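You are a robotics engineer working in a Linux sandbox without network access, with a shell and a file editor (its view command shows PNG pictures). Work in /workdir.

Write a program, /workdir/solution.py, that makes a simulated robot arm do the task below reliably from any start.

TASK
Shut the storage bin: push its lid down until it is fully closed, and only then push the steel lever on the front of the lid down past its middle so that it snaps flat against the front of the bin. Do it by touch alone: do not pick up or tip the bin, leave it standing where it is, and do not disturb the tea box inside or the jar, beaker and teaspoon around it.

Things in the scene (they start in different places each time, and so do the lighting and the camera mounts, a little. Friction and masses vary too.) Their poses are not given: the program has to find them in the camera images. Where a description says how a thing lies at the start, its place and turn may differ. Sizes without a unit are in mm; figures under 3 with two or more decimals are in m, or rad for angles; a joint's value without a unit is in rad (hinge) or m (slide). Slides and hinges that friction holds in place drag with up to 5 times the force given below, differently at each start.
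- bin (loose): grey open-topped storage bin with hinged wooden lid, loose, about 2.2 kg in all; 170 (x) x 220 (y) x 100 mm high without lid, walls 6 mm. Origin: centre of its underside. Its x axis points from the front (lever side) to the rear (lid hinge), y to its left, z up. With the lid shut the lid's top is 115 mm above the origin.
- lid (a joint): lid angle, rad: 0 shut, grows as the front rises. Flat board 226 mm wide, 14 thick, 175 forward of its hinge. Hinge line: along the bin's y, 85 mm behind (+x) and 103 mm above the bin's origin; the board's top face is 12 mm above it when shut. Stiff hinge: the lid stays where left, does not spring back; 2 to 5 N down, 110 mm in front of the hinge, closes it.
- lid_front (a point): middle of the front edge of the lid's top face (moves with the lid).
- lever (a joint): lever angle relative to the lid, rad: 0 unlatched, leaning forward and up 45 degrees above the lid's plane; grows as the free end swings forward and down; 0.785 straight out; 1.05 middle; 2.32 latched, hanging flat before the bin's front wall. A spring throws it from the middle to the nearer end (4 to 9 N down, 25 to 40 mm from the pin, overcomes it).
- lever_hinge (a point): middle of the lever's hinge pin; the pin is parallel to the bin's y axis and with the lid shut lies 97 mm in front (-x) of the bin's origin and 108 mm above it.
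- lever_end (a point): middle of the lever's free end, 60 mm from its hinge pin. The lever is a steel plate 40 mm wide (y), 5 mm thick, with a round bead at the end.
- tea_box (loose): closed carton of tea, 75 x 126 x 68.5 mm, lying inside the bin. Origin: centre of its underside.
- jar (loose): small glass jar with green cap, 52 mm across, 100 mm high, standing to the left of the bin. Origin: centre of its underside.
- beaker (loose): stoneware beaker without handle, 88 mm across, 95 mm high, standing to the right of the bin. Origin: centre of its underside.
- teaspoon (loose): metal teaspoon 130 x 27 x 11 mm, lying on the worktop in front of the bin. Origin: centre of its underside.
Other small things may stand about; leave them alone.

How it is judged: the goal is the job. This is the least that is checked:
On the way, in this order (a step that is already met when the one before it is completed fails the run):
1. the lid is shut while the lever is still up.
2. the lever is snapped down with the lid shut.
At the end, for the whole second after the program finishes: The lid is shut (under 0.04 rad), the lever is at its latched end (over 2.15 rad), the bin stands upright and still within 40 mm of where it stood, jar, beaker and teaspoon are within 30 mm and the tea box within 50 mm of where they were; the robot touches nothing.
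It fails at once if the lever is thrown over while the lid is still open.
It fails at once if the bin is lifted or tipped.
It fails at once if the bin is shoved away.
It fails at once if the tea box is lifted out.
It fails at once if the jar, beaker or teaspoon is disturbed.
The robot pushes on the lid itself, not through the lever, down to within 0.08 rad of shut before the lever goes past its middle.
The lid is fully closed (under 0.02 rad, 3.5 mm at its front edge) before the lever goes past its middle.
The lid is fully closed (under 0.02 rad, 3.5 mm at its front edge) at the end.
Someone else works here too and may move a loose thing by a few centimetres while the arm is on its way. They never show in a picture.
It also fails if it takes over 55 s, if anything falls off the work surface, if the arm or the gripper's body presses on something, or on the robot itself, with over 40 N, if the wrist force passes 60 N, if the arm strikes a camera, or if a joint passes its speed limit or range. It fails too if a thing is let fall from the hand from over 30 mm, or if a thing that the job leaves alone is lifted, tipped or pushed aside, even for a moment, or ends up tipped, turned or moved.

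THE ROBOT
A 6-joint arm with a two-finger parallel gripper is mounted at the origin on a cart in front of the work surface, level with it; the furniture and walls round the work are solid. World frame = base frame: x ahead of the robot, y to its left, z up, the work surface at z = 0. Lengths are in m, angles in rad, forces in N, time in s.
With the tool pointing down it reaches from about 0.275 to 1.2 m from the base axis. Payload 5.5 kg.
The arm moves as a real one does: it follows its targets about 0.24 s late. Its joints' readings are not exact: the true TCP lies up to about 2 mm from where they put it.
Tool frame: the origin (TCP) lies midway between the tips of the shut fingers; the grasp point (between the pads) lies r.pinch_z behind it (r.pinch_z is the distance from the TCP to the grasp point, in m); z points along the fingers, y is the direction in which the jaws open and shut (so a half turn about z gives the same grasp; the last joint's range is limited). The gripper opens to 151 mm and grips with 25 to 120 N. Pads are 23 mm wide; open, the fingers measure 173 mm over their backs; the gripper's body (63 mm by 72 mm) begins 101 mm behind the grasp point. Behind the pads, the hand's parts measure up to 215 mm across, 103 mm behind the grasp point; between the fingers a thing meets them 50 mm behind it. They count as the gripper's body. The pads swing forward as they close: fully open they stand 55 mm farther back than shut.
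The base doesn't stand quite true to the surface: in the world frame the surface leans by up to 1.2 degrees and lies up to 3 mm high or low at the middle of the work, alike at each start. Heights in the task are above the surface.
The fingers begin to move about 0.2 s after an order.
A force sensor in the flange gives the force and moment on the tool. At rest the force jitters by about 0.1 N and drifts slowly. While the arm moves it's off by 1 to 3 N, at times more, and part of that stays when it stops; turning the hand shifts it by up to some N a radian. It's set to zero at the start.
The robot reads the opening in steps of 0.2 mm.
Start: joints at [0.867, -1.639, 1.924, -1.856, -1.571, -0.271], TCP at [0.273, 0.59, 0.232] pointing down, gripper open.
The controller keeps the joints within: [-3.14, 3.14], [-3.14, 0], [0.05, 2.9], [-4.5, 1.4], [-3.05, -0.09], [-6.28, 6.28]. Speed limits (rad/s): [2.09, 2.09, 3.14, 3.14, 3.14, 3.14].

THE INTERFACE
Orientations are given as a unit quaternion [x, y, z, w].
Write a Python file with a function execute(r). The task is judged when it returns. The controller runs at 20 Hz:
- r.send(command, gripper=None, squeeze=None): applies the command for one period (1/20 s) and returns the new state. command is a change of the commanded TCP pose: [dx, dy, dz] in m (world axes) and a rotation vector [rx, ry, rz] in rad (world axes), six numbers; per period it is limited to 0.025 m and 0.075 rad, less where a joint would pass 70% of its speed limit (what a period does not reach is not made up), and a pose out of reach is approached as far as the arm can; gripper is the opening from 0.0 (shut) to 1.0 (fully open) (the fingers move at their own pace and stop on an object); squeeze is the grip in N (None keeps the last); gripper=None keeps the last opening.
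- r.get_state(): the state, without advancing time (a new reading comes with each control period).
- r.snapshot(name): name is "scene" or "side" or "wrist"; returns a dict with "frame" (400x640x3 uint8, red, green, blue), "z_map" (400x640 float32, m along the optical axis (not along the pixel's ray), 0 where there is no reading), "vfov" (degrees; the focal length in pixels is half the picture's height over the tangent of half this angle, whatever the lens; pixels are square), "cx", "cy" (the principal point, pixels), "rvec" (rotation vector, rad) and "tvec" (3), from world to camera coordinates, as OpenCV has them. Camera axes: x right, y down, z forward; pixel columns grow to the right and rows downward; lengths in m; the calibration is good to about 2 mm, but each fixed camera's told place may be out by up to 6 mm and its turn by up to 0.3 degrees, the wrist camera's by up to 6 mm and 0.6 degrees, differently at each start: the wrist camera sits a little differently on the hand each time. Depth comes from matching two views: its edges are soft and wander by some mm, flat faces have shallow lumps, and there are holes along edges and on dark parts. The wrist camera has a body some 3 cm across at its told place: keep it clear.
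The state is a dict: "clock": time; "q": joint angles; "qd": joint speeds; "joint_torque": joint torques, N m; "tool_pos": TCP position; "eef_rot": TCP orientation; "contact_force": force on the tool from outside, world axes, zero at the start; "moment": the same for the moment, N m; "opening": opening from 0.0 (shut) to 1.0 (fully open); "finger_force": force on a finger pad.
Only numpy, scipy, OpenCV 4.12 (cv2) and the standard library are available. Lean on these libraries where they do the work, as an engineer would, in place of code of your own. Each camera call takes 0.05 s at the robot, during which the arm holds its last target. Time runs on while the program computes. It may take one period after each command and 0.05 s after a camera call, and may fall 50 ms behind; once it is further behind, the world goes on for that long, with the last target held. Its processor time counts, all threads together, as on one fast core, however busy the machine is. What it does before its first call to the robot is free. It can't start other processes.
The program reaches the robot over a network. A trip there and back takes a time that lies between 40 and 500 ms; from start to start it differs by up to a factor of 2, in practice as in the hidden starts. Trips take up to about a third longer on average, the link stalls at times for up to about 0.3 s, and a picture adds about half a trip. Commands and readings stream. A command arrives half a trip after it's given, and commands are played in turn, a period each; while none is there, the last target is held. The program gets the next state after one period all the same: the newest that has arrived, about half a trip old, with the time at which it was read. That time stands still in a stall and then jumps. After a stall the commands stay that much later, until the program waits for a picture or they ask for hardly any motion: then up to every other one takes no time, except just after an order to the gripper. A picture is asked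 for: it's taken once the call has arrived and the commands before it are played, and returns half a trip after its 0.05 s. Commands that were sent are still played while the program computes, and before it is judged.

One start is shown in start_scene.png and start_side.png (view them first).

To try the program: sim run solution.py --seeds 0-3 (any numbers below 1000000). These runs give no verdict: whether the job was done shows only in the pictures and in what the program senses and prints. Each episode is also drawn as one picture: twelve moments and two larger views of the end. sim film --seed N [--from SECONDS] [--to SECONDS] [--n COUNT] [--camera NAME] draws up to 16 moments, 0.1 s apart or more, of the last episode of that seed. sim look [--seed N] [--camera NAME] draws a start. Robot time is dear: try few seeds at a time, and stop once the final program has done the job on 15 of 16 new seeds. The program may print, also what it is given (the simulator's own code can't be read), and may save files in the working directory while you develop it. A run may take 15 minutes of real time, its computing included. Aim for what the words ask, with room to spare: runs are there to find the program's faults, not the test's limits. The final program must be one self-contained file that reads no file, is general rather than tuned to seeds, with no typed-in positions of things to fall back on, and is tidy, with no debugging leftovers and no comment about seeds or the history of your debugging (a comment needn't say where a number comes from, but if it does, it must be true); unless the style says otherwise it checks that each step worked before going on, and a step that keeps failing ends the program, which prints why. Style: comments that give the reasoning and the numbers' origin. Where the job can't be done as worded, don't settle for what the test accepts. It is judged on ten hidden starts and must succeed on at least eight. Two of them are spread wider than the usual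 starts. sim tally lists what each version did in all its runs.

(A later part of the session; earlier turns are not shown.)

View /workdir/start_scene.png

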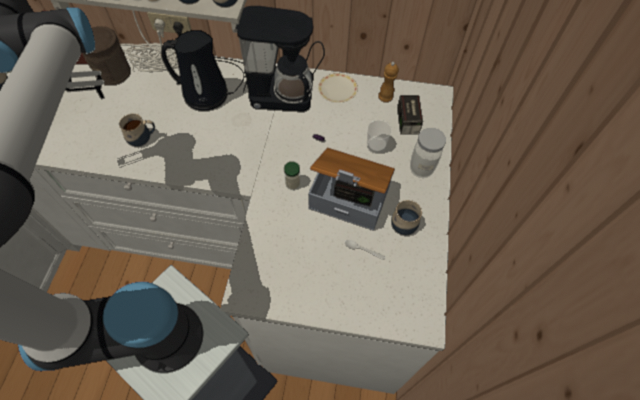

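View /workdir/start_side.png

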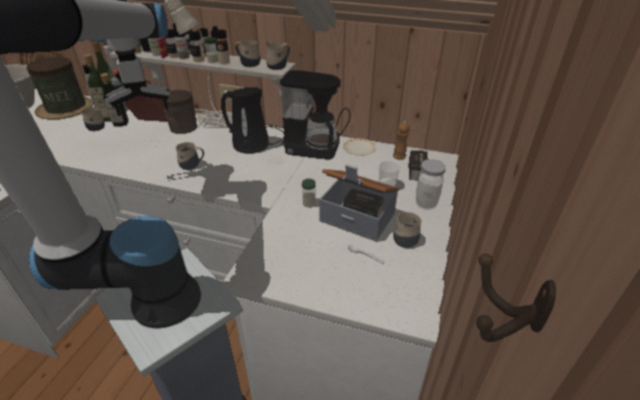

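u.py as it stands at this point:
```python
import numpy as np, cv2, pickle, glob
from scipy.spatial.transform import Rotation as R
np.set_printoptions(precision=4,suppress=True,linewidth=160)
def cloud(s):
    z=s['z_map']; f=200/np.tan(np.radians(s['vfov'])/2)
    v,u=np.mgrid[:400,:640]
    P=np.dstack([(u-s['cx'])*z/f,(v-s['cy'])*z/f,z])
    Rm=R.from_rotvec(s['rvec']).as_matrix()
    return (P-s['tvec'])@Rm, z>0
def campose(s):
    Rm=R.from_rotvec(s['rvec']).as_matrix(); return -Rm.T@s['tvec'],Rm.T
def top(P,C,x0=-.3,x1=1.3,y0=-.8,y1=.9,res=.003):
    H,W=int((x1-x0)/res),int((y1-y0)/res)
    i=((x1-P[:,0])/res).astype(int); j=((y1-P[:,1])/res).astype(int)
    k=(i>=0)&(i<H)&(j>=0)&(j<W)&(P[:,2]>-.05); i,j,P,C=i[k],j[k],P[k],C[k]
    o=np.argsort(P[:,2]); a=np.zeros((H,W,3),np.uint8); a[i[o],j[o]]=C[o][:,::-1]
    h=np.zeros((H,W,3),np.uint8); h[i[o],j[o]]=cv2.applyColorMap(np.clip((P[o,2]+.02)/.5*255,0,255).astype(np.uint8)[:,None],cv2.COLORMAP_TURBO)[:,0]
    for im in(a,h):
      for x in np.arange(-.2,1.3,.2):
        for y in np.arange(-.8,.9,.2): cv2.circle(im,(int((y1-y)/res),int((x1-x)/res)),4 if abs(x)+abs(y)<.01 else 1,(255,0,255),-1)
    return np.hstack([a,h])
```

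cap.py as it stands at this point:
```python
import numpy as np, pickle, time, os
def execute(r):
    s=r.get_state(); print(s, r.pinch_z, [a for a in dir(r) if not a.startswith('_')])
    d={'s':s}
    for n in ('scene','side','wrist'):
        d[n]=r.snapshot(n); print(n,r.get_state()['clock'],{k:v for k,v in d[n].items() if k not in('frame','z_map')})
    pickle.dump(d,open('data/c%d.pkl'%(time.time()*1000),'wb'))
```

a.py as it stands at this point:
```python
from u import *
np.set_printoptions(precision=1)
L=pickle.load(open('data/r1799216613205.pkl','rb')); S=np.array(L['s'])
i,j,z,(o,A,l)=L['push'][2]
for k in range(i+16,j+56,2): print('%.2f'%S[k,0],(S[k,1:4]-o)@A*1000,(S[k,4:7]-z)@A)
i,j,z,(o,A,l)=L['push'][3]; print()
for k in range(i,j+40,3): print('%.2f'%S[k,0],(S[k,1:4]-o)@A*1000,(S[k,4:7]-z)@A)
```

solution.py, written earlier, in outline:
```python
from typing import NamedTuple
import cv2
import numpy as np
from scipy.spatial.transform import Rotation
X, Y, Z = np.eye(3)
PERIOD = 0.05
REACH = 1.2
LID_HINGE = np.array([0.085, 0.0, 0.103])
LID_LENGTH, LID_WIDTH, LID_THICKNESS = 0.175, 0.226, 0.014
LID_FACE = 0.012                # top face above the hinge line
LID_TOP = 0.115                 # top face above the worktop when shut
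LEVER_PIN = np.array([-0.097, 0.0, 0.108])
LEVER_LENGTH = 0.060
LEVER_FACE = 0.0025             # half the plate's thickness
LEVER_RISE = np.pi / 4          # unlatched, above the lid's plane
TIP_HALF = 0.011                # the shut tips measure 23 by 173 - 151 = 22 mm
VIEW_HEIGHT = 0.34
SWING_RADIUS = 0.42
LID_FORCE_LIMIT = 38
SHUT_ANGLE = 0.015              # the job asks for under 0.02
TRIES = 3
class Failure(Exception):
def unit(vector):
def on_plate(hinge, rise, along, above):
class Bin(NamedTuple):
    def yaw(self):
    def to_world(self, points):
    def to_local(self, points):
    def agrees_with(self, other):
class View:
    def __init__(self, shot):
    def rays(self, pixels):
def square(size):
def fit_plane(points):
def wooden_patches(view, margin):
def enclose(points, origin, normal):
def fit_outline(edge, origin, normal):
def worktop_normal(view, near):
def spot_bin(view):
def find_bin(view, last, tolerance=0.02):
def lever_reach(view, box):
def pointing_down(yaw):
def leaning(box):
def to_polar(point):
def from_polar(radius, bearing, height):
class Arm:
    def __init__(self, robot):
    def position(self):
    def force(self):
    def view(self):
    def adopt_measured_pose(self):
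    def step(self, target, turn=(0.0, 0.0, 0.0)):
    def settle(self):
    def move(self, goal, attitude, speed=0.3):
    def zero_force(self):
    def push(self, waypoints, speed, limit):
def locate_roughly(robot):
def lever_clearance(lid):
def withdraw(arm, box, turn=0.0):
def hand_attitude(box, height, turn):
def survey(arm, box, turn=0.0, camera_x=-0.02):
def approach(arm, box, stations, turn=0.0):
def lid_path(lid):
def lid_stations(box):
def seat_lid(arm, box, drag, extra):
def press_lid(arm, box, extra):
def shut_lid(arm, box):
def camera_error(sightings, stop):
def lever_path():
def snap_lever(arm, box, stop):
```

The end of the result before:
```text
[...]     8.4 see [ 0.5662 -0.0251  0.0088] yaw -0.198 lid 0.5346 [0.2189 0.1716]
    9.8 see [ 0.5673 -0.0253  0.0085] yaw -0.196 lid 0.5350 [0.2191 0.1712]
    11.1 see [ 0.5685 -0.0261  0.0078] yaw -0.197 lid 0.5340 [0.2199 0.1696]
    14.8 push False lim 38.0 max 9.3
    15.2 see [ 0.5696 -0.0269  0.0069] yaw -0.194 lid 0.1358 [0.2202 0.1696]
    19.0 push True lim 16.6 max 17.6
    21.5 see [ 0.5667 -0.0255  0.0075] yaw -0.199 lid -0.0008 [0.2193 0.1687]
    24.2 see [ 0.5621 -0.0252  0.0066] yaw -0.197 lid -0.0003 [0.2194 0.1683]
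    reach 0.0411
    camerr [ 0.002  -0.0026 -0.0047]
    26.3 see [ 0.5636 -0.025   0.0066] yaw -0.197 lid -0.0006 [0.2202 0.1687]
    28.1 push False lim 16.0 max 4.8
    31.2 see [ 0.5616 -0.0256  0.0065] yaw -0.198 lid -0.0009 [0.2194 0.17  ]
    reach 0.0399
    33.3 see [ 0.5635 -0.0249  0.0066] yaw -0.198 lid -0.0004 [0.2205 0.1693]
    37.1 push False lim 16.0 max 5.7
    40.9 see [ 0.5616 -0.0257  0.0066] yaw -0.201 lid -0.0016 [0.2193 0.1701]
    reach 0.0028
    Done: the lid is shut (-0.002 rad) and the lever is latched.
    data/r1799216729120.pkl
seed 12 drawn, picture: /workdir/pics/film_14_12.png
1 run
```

```bash
cd /workdir; sim run solution.py --seeds 5000-5007 | tee run1.txt
cat > ends.py <<'E'
from u import *
import sys,re
F=re.findall(r'picture: (\S+)',open(sys.argv[1]).read()); L=[]
for f in F:
    im=cv2.imread(f); z=lambda a:cv2.resize(a,(240,240),interpolation=cv2.INTER_CUBIC)
    t=np.hstack([z(im[50:170,110:230]),z(im[500:620,1010:1130]),z(im[675:975,150:450]),z(im[800:1000,840:1040])]); cv2.putText(t,f[-8:-4],(5,20),0,.7,(0,0,255),2); L.append(t)
cv2.imwrite('e.png',np.vstack([np.hstack(L[i:i+2]) for i in range(0,len(L),2)]))
E
python3 ends.py run1.txt
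```

View /workdir/e.png

```text
seed 5000: ran (32.38 s)
  peaks (forces smoothed over 0.04 s; joint_speed as a share of its limit): {'wrist_N': 21.43, 'joint_speed': 0.46}
  printed:
    Done: the lid is shut (-0.001 rad) and the lever is latched.
seed 5001: ran (30.52 s)
  peaks (forces smoothed over 0.04 s; joint_speed as a share of its limit): {'wrist_N': 19.54, 'joint_speed': 0.42}
  printed:
    Done: the lid is shut (-0.001 rad) and the lever is latched.
seed 5002: ran (31.14 s)
  peaks (forces smoothed over 0.04 s; joint_speed as a share of its limit): {'wrist_N': 20.15, 'joint_speed': 0.45}
  printed:
    Done: the lid is shut (-0.001 rad) and the lever is latched.
seed 5003: ran (33.46 s)
  peaks (forces smoothed over 0.04 s; joint_speed as a share of its limit): {'wrist_N': 20.02, 'joint_speed': 0.43}
  printed:
    Done: the lid is shut (-0.000 rad) and the lever is latched.
seed 5004: ran (32.99 s)
  peaks (forces smoothed over 0.04 s; joint_speed as a share of its limit): {'wrist_N': 19.2, 'joint_speed': 0.41}
  printed:
    Done: the lid is shut (-0.000 rad) and the lever is latched.
seed 5005: ran (32.02 s)
  peaks (forces smoothed over 0.04 s; joint_speed as a share of its limit): {'wrist_N': 21.39, 'joint_speed': 0.41}
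  printed:
    Done: the lid is shut (-0.000 rad) and the lever is latched.
seed 5006: ran (30.9 s)
  peaks (forces smoothed over 0.04 s; joint_speed as a share of its limit): {'wrist_N': 18.8, 'joint_speed': 0.44}
  printed:
    Done: the lid is shut (-0.001 rad) and the lever is latched.
seed 5007: stopped at 5.26 s: the arm or the gripper's body pressed on something with over 40 N (arm wrist2 on spot_lamp_c1) (5.26 s)
  peaks (forces smoothed over 0.04 s; joint_speed as a share of its limit): {'wrist_N': 14.09, 'joint_speed': 0.36}
seed 5000 drawn, picture: /workdir/pics/film_22_5000.png
seed 5001 drawn, picture: /workdir/pics/film_22_5001.png
seed 5002 drawn, picture: /workdir/pics/film_22_5002.png
seed 5003 drawn, picture: /workdir/pics/film_22_5003.png
seed 5004 drawn, picture: /workdir/pics/film_22_5004.png
seed 5005 drawn, picture: /workdir/pics/film_22_5005.png
seed 5006 drawn, picture: /workdir/pics/film_22_5006.png
seed 5007 drawn, picture: /workdir/pics/film_22_5007.png
8 run
```

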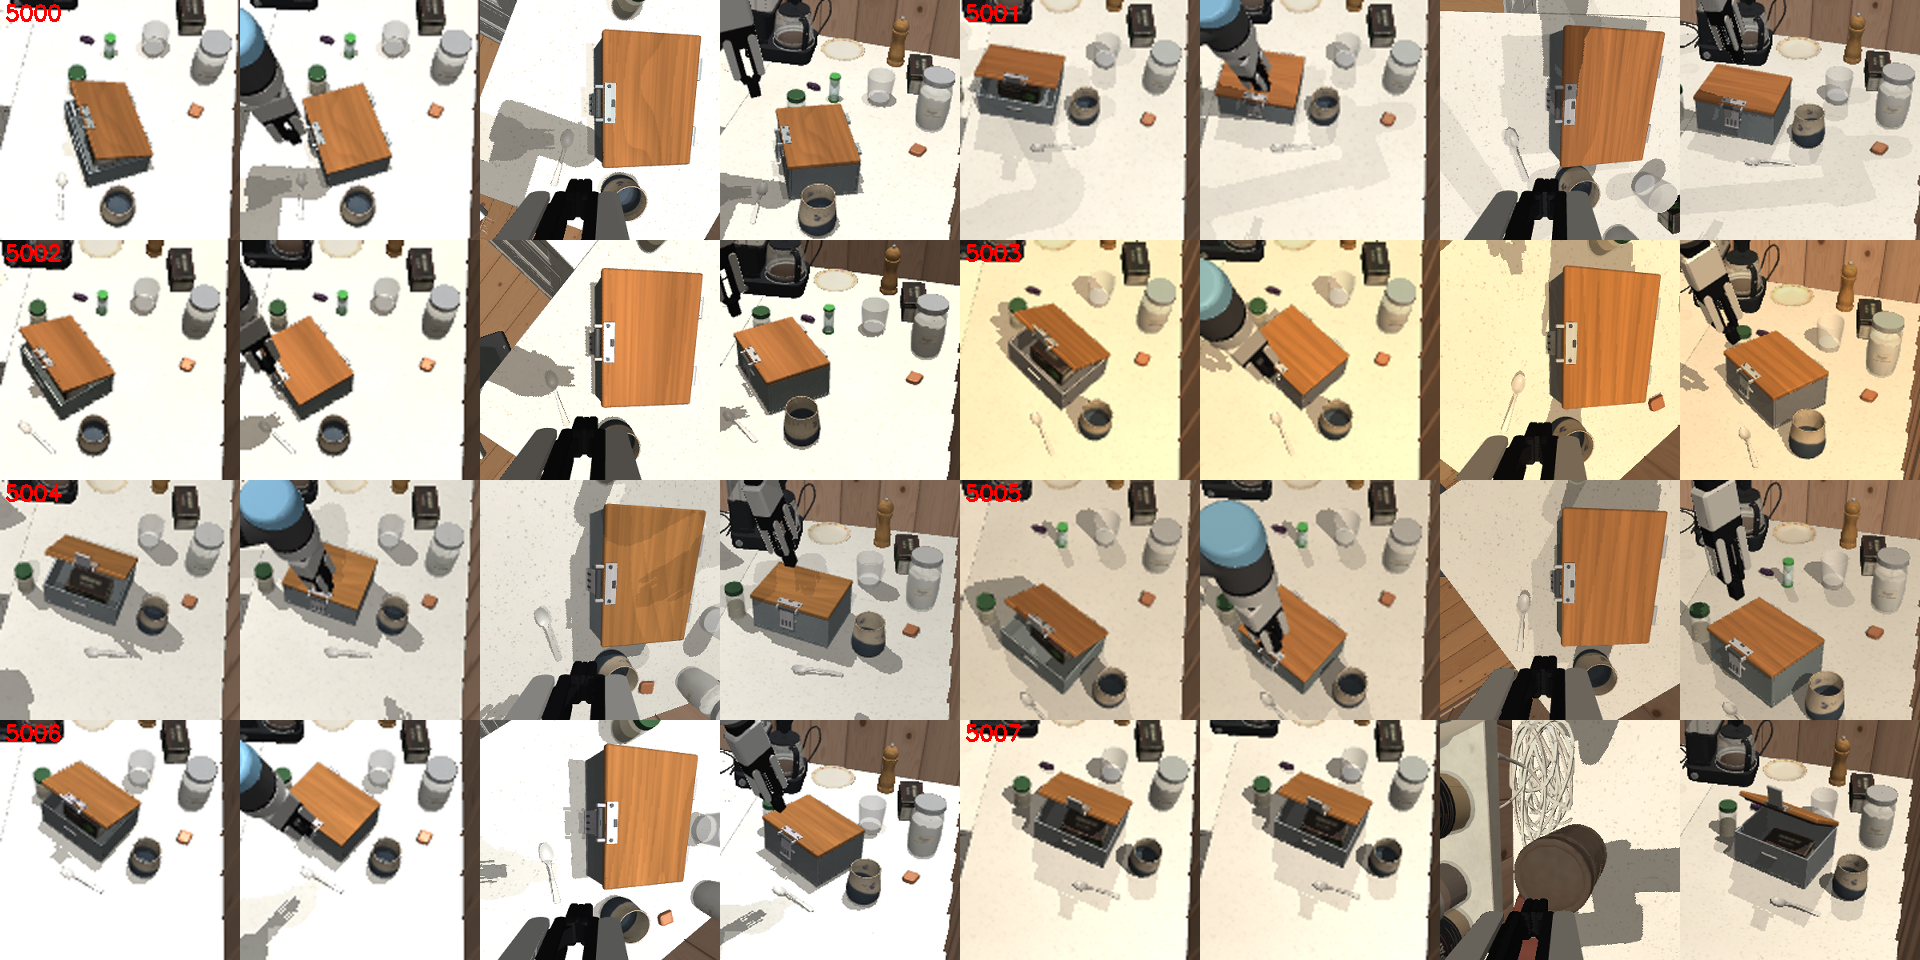

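```bash
cd /workdir; cat > cap.py <<'E'
import pickle, time, os
def execute(r):
    d={n:r.snapshot(n) for n in ('scene','side')}; d['scene2']=r.snapshot('scene')
    pickle.dump(d,open('data/k%d.pkl'%(time.time()*1e6),'wb'))
E
sim run cap.py --seeds 5007 | tail -1; sim run cap.py --seeds 133,169,124,110,14,22 | tail -1
cat > a.py <<'E'
from u import *
from solution import *
V=[]
for f in sorted(glob.glob('data/k*'))+sorted(glob.glob('data/c*')):
    d=pickle.load(open(f,'rb')); V+=[(f[-8:-4]+n,d[n]) for n in('scene','scene2','side') if n in d]
I=[]
for nm,s in V:
    v=View(s); im=s['frame'][...,::-1].copy()
    for m,_ in wooden_patches(v,1):
        p=v.points[m]; c,a,sz=enclose(p,np.zeros(3),Z); im[m]=np.random.randint(0,255,3)*[1,1,0]
        if sz[0]>.12:
            o,n=fit_plane(p); print(nm,len(p),c[:2],sz,'z',np.percentile(p[:,2],[1,99]),'tilt %.2f res %.4f'%(np.arccos(n[2]),np.percentile(abs((p-o)@n),80)),np.median(v.hsv[m],axis=0))
    I.append(im)
cv2.imwrite('t.png',np.hstack([I[0],I[2]]))
E
python3 a.py
```

View /workdir/t.png

```text
1 run
6 run
4244scene 5442 [ 0.7412 -0.4498] [1.005  0.0195] z [0.1097 0.2819] tilt 1.55 res 0.0038 [15. 68. 63.]
4244scene 3931 [1.1045 0.224 ] [0.3886 0.0697] z [0.1005 0.2857] tilt 1.56 res 0.0055 [14. 94. 83.]
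4244scene 1409 [0.6046 0.9223] [0.2715 0.1809] z [0.0968 0.197 ] tilt 0.14 res 0.0377 [16. 75. 72.]
4244scene 1420 [ 0.6884 -0.1066] [0.2208 0.138 ] z [0.1199 0.2088] tilt 0.60 res 0.0030 [ 14. 146. 140.]
4244scene 514 [0.8379 0.6792] [0.1963 0.0488] z [0.0973 0.179 ] tilt 1.54 res 0.0064 [14. 86. 86.]
4244scene2 5439 [ 0.7399 -0.4501] [1.0013 0.0203] z [0.1088 0.2817] tilt 1.55 res 0.0043 [15. 68. 63.]
4244scene2 4017 [1.099  0.2347] [0.4055 0.0357] z [0.0997 0.2871] tilt 1.56 res 0.0061 [14. 94. 83.]
4244scene2 1502 [0.617  0.9175] [0.2847 0.1951] z [0.096  0.2088] tilt 0.24 res 0.0388 [15. 75. 73.]
4244scene2 1411 [ 0.6866 -0.1087] [0.2159 0.1417] z [0.1194 0.2083] tilt 0.58 res 0.0032 [ 14. 146. 140.]
4244scene2 528 [0.8274 0.6723] [0.189  0.0711] z [0.0996 0.171 ] tilt 1.44 res 0.0077 [14. 86. 86.]
4244scene2 107 [0.7507 0.7719] [0.1208 0.0299] z [0.0961 0.1883] tilt 1.41 res 0.0035 [21. 70. 82.]
4244side 2987 [1.0644 0.204 ] [0.3669 0.1454] z [0.1009 0.2835] tilt 1.55 res 0.0083 [12. 95. 99.]
4244side 1990 [0.7255 0.8179] [0.494  0.3125] z [0.1018 0.2437] tilt 0.24 res 0.0466 [12. 92. 98.]
4244side 1067 [ 0.3692 -0.6685] [0.432 0.014] z [0.1074 0.2826] tilt 1.56 res 0.0036 [12. 96. 56.]
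4244side 232 [ 0.6417 -0.5106] [0.2889 0.0086] z [0.1349 0.2744] tilt 1.56 res 0.0026 [12. 99. 64.]
4244side 105 [ 0.9207 -0.3474] [0.3557 0.0098] z [0.1329 0.2652] tilt 1.53 res 0.0029 [ 12. 100.  70.]
3449scene 6174 [ 0.738  -0.4571] [0.9977 0.0181] z [0.109  0.2812] tilt 1.55 res 0.0035 [ 13.  97. 116.]
3449scene 3736 [1.0843 0.2693] [0.4214 0.0551] z [0.1011 0.2893] tilt 1.56 res 0.0073 [13. 98. 97.]
3449scene 1416 [ 0.6846 -0.1007] [0.231  0.1299] z [0.1166 0.2034] tilt 0.60 res 0.0052 [ 14. 174. 131.]
3449scene 855 [0.5662 0.9066] [0.1874 0.12  ] z [0.0984 0.1845] tilt 0.59 res 0.0265 [14. 85. 51.]
3449scene 708 [0.8204 0.712 ] [0.282  0.0768] z [0.1005 0.1835] tilt 1.53 res 0.0101 [ 14.  95. 101.]
3449scene 472 [0.7268 0.9085] [0.1956 0.0339] z [0.0992 0.182 ] tilt 1.38 res 0.0058 [14. 97. 97.]
3449scene2 6139 [ 0.7403 -0.4559] [1.0012 0.0205] z [0.1083 0.2827] tilt 1.55 res 0.0038 [ 13.  97. 116.]
3449scene2 3772 [1.0926 0.2658] [0.3998 0.0417] z [0.1008 0.2884] tilt 1.56 res 0.0062 [13. 98. 96.]
3449scene2 1502 [ 0.6839 -0.1051] [0.2226 0.1362] z [0.1147 0.2021] tilt 0.59 res 0.0041 [ 14. 174. 131.]
3449scene2 1214 [0.7765 0.7809] [0.4386 0.0875] z [0.0989 0.19  ] tilt 1.40 res 0.0096 [14. 96. 98.]
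3449scene2 911 [0.5562 0.9024] [0.1621 0.1118] z [0.0943 0.1858] tilt 0.50 res 0.0276 [14. 84. 51.]
3449side 2808 [1.0854 0.2143] [0.3799 0.1367] z [0.1017 0.284 ] tilt 1.57 res 0.0091 [ 12.  96. 109.]
3449side 1235 [0.7489 0.7679] [0.4393 0.1467] z [0.1037 0.241 ] tilt 1.48 res 0.0081 [ 12.  94. 113.]
3449side 950 [ 0.3788 -0.6665] [0.416 0.011] z [0.1094 0.2801] tilt 1.57 res 0.0038 [12. 97. 90.]
3449side 445 [0.5754 0.9113] [0.2369 0.0861] z [0.1011 0.1837] tilt 1.23 res 0.0194 [13. 79. 50.]
3449side 276 [ 0.6693 -0.1297] [0.185  0.1193] z [0.1192 0.2008] tilt 0.58 res 0.0045 [ 12. 164. 112.]
3449side 111 [ 0.9336 -0.3431] [0.4284 0.0053] z [0.1476 0.2627] tilt 1.57 res 0.0016 [ 12. 101.  84.]
3449side 78 [ 0.7207 -0.4683] [0.1958 0.0051] z [0.1248 0.2721] tilt 1.55 res 0.0016 [ 11.5 100.   83.5]
0844scene 5655 [ 0.738  -0.4482] [1.0215 0.0225] z [0.1081 0.2807] tilt 1.56 res 0.0038 [13. 98. 73.]
0844scene 3497 [1.1156 0.2392] [0.3314 0.0408] z [0.1007 0.2832] tilt 1.56 res 0.0067 [ 14. 100.  85.]
0844scene 1449 [0.7767 0.7956] [0.4417 0.0653] z [0.0984 0.2011] tilt 1.47 res 0.0090 [14. 97. 87.]
0844scene 1416 [ 0.6324 -0.0285] [0.2501 0.1413] z [0.1272 0.2206] tilt 0.61 res 0.0033 [ 14. 178. 132.]
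0844scene 1061 [0.5446 0.9037] [0.1465 0.1132] z [0.0997 0.1986] tilt 0.72 res 0.0281 [14. 85. 49.]
0844scene2 5683 [ 0.7342 -0.448 ] [1.013  0.0199] z [0.1067 0.2805] tilt 1.56 res 0.0033 [13. 98. 73.]
0844scene2 3519 [1.0968 0.225 ] [0.3317 0.09  ] z [0.0999 0.282 ] tilt 1.57 res 0.0061 [ 14. 100.  85.]
0844scene2 1405 [0.7634 0.7841] [0.4402 0.0966] z [0.0963 0.2006] tilt 1.45 res 0.0085 [14. 97. 87.]
0844scene2 1428 [ 0.6297 -0.0344] [0.2373 0.1515] z [0.1261 0.2288] tilt 0.62 res 0.0041 [ 14. 179. 132.]
0844scene2 1066 [0.5451 0.9077] [0.1462 0.1169] z [0.1012 0.1988] tilt 0.77 res 0.0271 [14.5 85.  49. ]
0844side 3088 [1.0956 0.2311] [0.3861 0.1298] z [0.1004 0.2843] tilt 1.55 res 0.0075 [12. 95. 99.]
0844side 1866 [0.6753 0.7496] [0.4678 0.2932] z [0.1025 0.2374] tilt 0.17 res 0.0458 [12. 91. 99.]
0844side 1386 [ 0.4191 -0.6313] [0.5385 0.0122] z [0.1076 0.2811] tilt 1.56 res 0.0031 [12. 87. 76.]
0844side 197 [ 0.7618 -0.4323] [0.3152 0.0078] z [0.1179 0.2799] tilt 1.54 res 0.0018 [12. 99. 74.]
0844side 226 [ 0.6214 -0.0705] [0.181  0.1139] z [0.1144 0.205 ] tilt 0.62 res 0.0036 [ 12.  161.  132.5]
0844side 70 [ 0.9686 -0.3131] [0.2444 0.0054] z [0.1306 0.2712] tilt 1.57 res 0.0017 [ 12. 100.  76.]
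9512scene 5956 [ 0.7325 -0.4584] [1.0289 0.0178] z [0.1074 0.2811] tilt 1.55 res 0.0037 [14. 97. 60.]
9512scene 3362 [1.0821 0.2727] [0.3983 0.0744] z [0.1009 0.2898] tilt 1.55 res 0.0067 [ 14.  97. 108.]
9512scene 1158 [0.7976 0.791 ] [0.4395 0.0568] z [0.0969 0.1969] tilt 1.36 res 0.0077 [ 14.  94. 110.]
9512scene 1151 [ 0.6714 -0.0258] [0.2168 0.1343] z [0.1213 0.2116] tilt 0.61 res 0.0042 [ 13. 181. 117.]
9512scene 779 [0.5629 0.9044] [0.1765 0.1088] z [0.0988 0.1948] tilt 0.68 res 0.0250 [15. 78. 61.]
9512scene2 5962 [ 0.7305 -0.4575] [1.0259 0.0186] z [0.1078 0.2808] tilt 1.56 res 0.0037 [14. 97. 60.]
9512scene2 3206 [1.0982 0.2883] [0.3844 0.0345] z [0.0997 0.2882] tilt 1.54 res 0.0070 [ 14.  97. 109.]
9512scene2 1101 [ 0.6741 -0.0235] [0.2269 0.131 ] z [0.1256 0.2136] tilt 0.60 res 0.0033 [ 13. 181. 117.]
9512scene2 779 [0.5615 0.8881] [0.1641 0.1281] z [0.1003 0.2043] tilt 0.77 res 0.0255 [15. 78. 61.]
9512scene2 669 [0.8112 0.7125] [0.2857 0.0849] z [0.0997 0.1927] tilt 1.43 res 0.0062 [ 14.  93. 111.]
9512scene2 498 [0.7183 0.899 ] [0.1795 0.0588] z [0.0995 0.214 ] tilt 1.51 res 0.0084 [ 14.  95. 109.]
9512side 2858 [1.1119 0.217 ] [0.3876 0.1308] z [0.1013 0.2837] tilt 1.56 res 0.0083 [ 13.  95. 123.]
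9512side 1346 [0.7597 0.7672] [0.5098 0.1211] z [0.1023 0.2341] tilt 1.56 res 0.0089 [ 13.   93.  126.5]
9512side 1197 [ 0.4184 -0.6386] [0.5567 0.0141] z [0.1115 0.2797] tilt 1.56 res 0.0030 [12. 99. 64.]
9512side 281 [ 0.8652 -0.3826] [0.5151 0.0089] z [0.1214 0.2703] tilt 1.56 res 0.0020 [ 12. 102.  87.]
9512side 385 [0.5611 0.8936] [0.1676 0.0797] z [0.1012 0.1773] tilt 0.95 res 0.0172 [14. 75. 58.]
1982scene 6249 [ 0.7346 -0.4635] [1.0224 0.0177] z [0.1066 0.2816] tilt 1.56 res 0.0034 [13. 90. 67.]
1982scene 3852 [1.0629 0.3116] [0.5086 0.0482] z [0.1027 0.2892] tilt 1.56 res 0.0060 [ 13. 107.  81.]
1982scene 1318 [ 0.6177 -0.0833] [0.2166 0.1402] z [0.1175 0.2072] tilt 0.59 res 0.0037 [ 13.  143.5 141. ]
1982scene 528 [0.7141 0.9216] [0.1685 0.0351] z [0.0981 0.1784] tilt 1.53 res 0.0061 [13. 89. 83.]
1982scene 486 [0.8399 0.6628] [0.1968 0.0695] z [0.0977 0.1843] tilt 1.42 res 0.0069 [13. 93. 87.]
1982scene2 6301 [ 0.7313 -0.4639] [1.0159 0.0172] z [0.1075 0.2811] tilt 1.55 res 0.0036 [13. 91. 67.]
1982scene2 3943 [1.0659 0.3079] [0.517  0.0417] z [0.1025 0.2878] tilt 1.56 res 0.0063 [ 13. 107.  81.]
1982scene2 1308 [ 0.6203 -0.0808] [0.2145 0.1311] z [0.1213 0.2066] tilt 0.61 res 0.0030 [ 12. 143. 141.]
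1982scene2 581 [0.7106 0.9309] [0.188  0.0375] z [0.0969 0.1808] tilt 1.49 res 0.0077 [13. 90. 83.]
1982scene2 544 [0.8361 0.6621] [0.2031 0.0864] z [0.0977 0.2016] tilt 1.44 res 0.0078 [14.  93.  86.5]
1982scene2 114 [0.7591 0.7569] [0.1394 0.028 ] z [0.101  0.2473] tilt 1.50 res 0.0050 [20. 73. 84.]
1982side 2568 [1.086  0.2226] [0.3685 0.1434] z [0.1028 0.2842] tilt 1.57 res 0.0084 [ 13. 101.  91.]
1982side 1764 [ 0.4933 -0.5945] [0.6882 0.013 ] z [0.1117 0.2798] tilt 1.56 res 0.0035 [ 13. 100.  61.]
1982side 1300 [0.7847 0.7873] [0.4708 0.0817] z [0.1021 0.2425] tilt 1.52 res 0.0090 [13. 98. 96.]
1982side 372 [0.5802 0.9029] [0.2178 0.0873] z [0.1    0.1951] tilt 1.22 res 0.0186 [16. 65. 45.]
1982side 190 [ 0.9415 -0.3342] [0.4533 0.0053] z [0.1343 0.2648] tilt 1.57 res 0.0014 [13. 99. 69.]
6408scene 5960 [ 0.7515 -0.4389] [1.0001 0.0164] z [0.1071 0.281 ] tilt 1.55 res 0.0031 [14. 77. 79.]
6408scene 3985 [1.0531 0.22  ] [0.3775 0.1477] z [0.1001 0.2864] tilt 1.54 res 0.0080 [ 14.  91. 106.]
6408scene 1981 [ 0.6695 -0.057 ] [0.2272 0.1509] z [0.1209 0.1992] tilt 0.49 res 0.0038 [ 14. 125. 116.]
6408scene 1475 [0.7623 0.7872] [0.4725 0.0807] z [0.0967 0.1941] tilt 1.55 res 0.0088 [ 14.  91. 106.]
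6408scene 906 [0.5368 0.8892] [0.1333 0.1002] z [0.1006 0.2012] tilt 0.77 res 0.0273 [16. 80. 55.]
6408scene2 5855 [ 0.7486 -0.4404] [0.9933 0.0156] z [0.1074 0.2812] tilt 1.55 res 0.0032 [14. 77. 79.]
6408scene2 4102 [1.0825 0.2788] [0.4941 0.1413] z [0.0997 0.2866] tilt 1.56 res 0.0076 [ 14.  91. 106.]
6408scene2 1945 [ 0.6686 -0.0629] [0.2148 0.1495] z [0.1232 0.1974] tilt 0.47 res 0.0034 [ 14. 125. 116.]
6408scene2 993 [0.5466 0.9008] [0.1531 0.1148] z [0.1007 0.2003] tilt 0.78 res 0.0295 [16. 79. 54.]
6408scene2 764 [0.7181 0.8878] [0.2359 0.0706] z [0.0944 0.1971] tilt 1.52 res 0.0065 [ 14.  92. 104.]
6408scene2 553 [0.8351 0.6712] [0.165  0.1118] z [0.102 0.19 ] tilt 1.47 res 0.0080 [ 14.  90. 111.]
6408side 3172 [1.0603 0.2086] [0.3743 0.1523] z [0.102  0.2846] tilt 1.56 res 0.0079 [ 12.  99. 101.]
6408side 1776 [ 0.6841 -0.4819] [1.0103 0.0121] z [0.1092 0.2805] tilt 1.56 res 0.0032 [ 12. 101.  68.]
6408side 1925 [0.6614 0.7375] [0.4614 0.3015] z [0.1022 0.2391] tilt 0.21 res 0.0457 [ 12.  96. 102.]
6408side 625 [ 0.6602 -0.0808] [0.208  0.1323] z [0.1176 0.1937] tilt 0.48 res 0.0037 [ 12. 169.  90.]
8299scene 6399 [ 0.7362 -0.4502] [1.0155 0.0175] z [0.1071 0.2808] tilt 1.55 res 0.0033 [14. 75. 77.]
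8299scene 4169 [1.0411 0.2924] [0.5308 0.0884] z [0.1003 0.2866] tilt 1.56 res 0.0073 [14. 96. 81.]
8299scene 1967 [ 0.6266 -0.0988] [0.2195 0.1459] z [0.116  0.1844] tilt 0.45 res 0.0039 [ 12. 140. 147.]
8299scene 1208 [0.7608 0.7822] [0.4674 0.0783] z [0.1002 0.1853] tilt 1.42 res 0.0070 [14.  96.  79.5]
8299scene 779 [0.5514 0.8988] [0.1662 0.1024] z [0.1005 0.1897] tilt 0.62 res 0.0255 [15. 83. 42.]
8299scene2 6361 [ 0.7334 -0.4508] [1.0115 0.0184] z [0.1074 0.2816] tilt 1.55 res 0.0031 [14. 75. 77.]
8299scene2 4258 [1.043  0.2932] [0.5401 0.0893] z [0.1007 0.2861] tilt 1.57 res 0.0069 [14. 95. 81.]
8299scene2 1971 [ 0.6238 -0.1029] [0.2152 0.1505] z [0.1169 0.1837] tilt 0.43 res 0.0035 [ 12. 140. 147.]
8299scene2 1323 [0.7526 0.7835] [0.4786 0.0834] z [0.0983 0.1868] tilt 1.45 res 0.0079 [14. 97. 79.]
8299scene2 767 [0.5445 0.8933] [0.1618 0.1004] z [0.1002 0.1924] tilt 1.35 res 0.0238 [15. 83. 43.]
8299side 2999 [1.0595 0.2046] [0.3704 0.1569] z [0.1017 0.284 ] tilt 1.55 res 0.0084 [12. 96. 85.]
8299side 1743 [0.7466 0.8142] [0.4863 0.242 ] z [0.102  0.2516] tilt 0.23 res 0.0508 [12. 89. 85.]
8299side 871 [ 0.3687 -0.6652] [0.4058 0.0126] z [0.1118 0.2818] tilt 1.57 res 0.0038 [12. 83. 68.]
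8299side 431 [ 0.8129 -0.4065] [0.7576 0.0095] z [0.1205 0.2762] tilt 1.56 res 0.0020 [13. 80. 71.]
8299side 543 [ 0.6238 -0.1128] [0.2028 0.1378] z [0.1235 0.1836] tilt 0.42 res 0.0029 [ 11. 142. 135.]
8299side 108 [0.4199 1.0754] [0.1326 0.1149] z [0.0972 0.1662] tilt 0.55 res 0.0071 [ 6. 91. 53.]
0050scene 5783 [ 0.7334 -0.4484] [1.0241 0.0192] z [0.1068 0.2811] tilt 1.56 res 0.0036 [13. 94. 91.]
0050scene 3367 [1.1153 0.2386] [0.3157 0.0537] z [0.1    0.2796] tilt 1.57 res 0.0066 [13. 96. 75.]
0050scene 2561 [ 0.6093 -0.078 ] [0.218  0.1518] z [0.1096 0.1809] tilt 0.43 res 0.0036 [ 15. 177. 124.]
0050scene 753 [0.555  0.9085] [0.1685 0.0991] z [0.0984 0.1895] tilt 0.81 res 0.0235 [14. 81. 43.]
0050scene 672 [0.8245 0.7272] [0.269  0.0558] z [0.1035 0.1897] tilt 1.56 res 0.0098 [14. 92. 77.]
0050scene 457 [0.7214 0.9237] [0.1459 0.0349] z [0.0974 0.1844] tilt 1.56 res 0.0071 [14. 93. 75.]
0050side 2725 [1.0899 0.2346] [0.3765 0.1417] z [0.1026 0.2838] tilt 1.56 res 0.0083 [12. 89. 98.]
0050side 1347 [ 0.4611 -0.6086] [0.5894 0.013 ] z [0.1105 0.2803] tilt 1.57 res 0.0035 [12. 90. 90.]
0050side 1414 [ 0.6145 -0.0817] [0.2221 0.1478] z [0.1129 0.1824] tilt 0.44 res 0.0037 [ 13. 163. 131.]
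0050side 1186 [0.7954 0.7936] [0.4257 0.0723] z [0.1044 0.2504] tilt 1.52 res 0.0107 [ 12.  87. 103.]
0050side 405 [0.5641 0.9067] [0.1673 0.0833] z [0.1013 0.1962] tilt 1.36 res 0.0166 [13. 70. 45.]
0050side 162 [ 0.8992 -0.35  ] [0.5213 0.0059] z [0.1383 0.2749] tilt 1.56 res 0.0018 [12. 95. 78.]
0054scene 6201 [ 0.7309 -0.4549] [1.0328 0.02  ] z [0.1046 0.2806] tilt 1.55 res 0.0036 [14. 83. 97.]
0054scene 3251 [1.1143 0.2259] [0.3314 0.0437] z [0.0994 0.2575] tilt 1.55 res 0.0065 [14. 88. 86.]
0054scene 2824 [ 0.5695 -0.0573] [0.2397 0.1584] z [0.1131 0.167 ] tilt 0.32 res 0.0048 [ 14. 144. 140.]
0054scene 1335 [0.7755 0.7827] [0.4635 0.0696] z [0.099  0.1948] tilt 1.48 res 0.0082 [14. 78. 89.]
0054scene 315 [0.5676 0.907 ] [0.2109 0.0537] z [0.1552 0.2185] tilt 0.45 res 0.0054 [15. 65. 73.]
0054side 2823 [1.0938 0.2288] [0.3756 0.1417] z [0.1012 0.2844] tilt 1.56 res 0.0085 [12. 88. 86.]
0054side 1750 [ 0.4205 -0.6318] [0.5727 0.0146] z [0.1105 0.2812] tilt 1.55 res 0.0036 [12. 89. 85.]
0054side 1388 [0.7947 0.7944] [0.4369 0.155 ] z [0.101  0.2384] tilt 1.57 res 0.0090 [12. 86. 89.]
0054side 1336 [ 0.5649 -0.0551] [0.2295 0.1587] z [0.109  0.1644] tilt 0.32 res 0.0037 [ 12. 162. 136.]
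0054side 292 [ 0.8679 -0.3726] [0.529  0.0091] z [0.1237 0.2765] tilt 1.54 res 0.0022 [12. 92. 72.]
0054side 370 [0.4715 0.8059] [0.3064 0.0784] z [0.1    0.2426] tilt 1.53 res 0.0233 [13. 69. 40.]
0113scene 5923 [ 0.7506 -0.4465] [0.9842 0.0191] z [0.1068 0.2817] tilt 1.55 res 0.0039 [ 15. 105.  76.]
0113scene 4271 [1.0718 0.2931] [0.5244 0.1346] z [0.1002 0.288 ] tilt 1.55 res 0.0073 [ 14. 107.  92.]
0113scene 1573 [ 0.6387 -0.0547] [0.2237 0.1477] z [0.1233 0.208 ] tilt 0.57 res 0.0037 [ 13. 185. 132.]
0113scene 954 [0.5399 0.8907] [0.1563 0.1043] z [0.1002 0.2015] tilt 1.26 res 0.0245 [16. 93. 53.]
0113scene 899 [0.7236 0.8854] [0.2861 0.0458] z [0.0994 0.1875] tilt 1.55 res 0.0072 [ 15. 105.  90.]
0113scene 540 [0.8406 0.6575] [0.2125 0.0736] z [0.0967 0.2067] tilt 1.34 res 0.0069 [ 15. 104.  95.]
0113side 2915 [1.0963 0.215 ] [0.377  0.1309] z [0.1021 0.2843] tilt 1.54 res 0.0087 [ 12. 102. 100.]
0113side 1569 [ 0.42   -0.6397] [0.5529 0.0141] z [0.1145 0.2808] tilt 1.56 res 0.0036 [ 12. 101.  73.]
0113side 1422 [0.7252 0.7642] [0.4728 0.1869] z [0.1006 0.2395] tilt 1.54 res 0.0087 [ 12. 100. 103.]
0113side 446 [0.5847 0.9113] [0.2148 0.077 ] z [0.0976 0.1909] tilt 1.37 res 0.0218 [13. 85. 53.]
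0113side 169 [ 0.7433 -0.4529] [0.2697 0.0083] z [0.1235 0.2776] tilt 1.53 res 0.0020 [ 12. 105.  74.]
0113side 118 [ 0.9317 -0.3451] [0.3709 0.0116] z [0.13   0.2591] tilt 1.49 res 0.0022 [ 12. 106.  76.]
```

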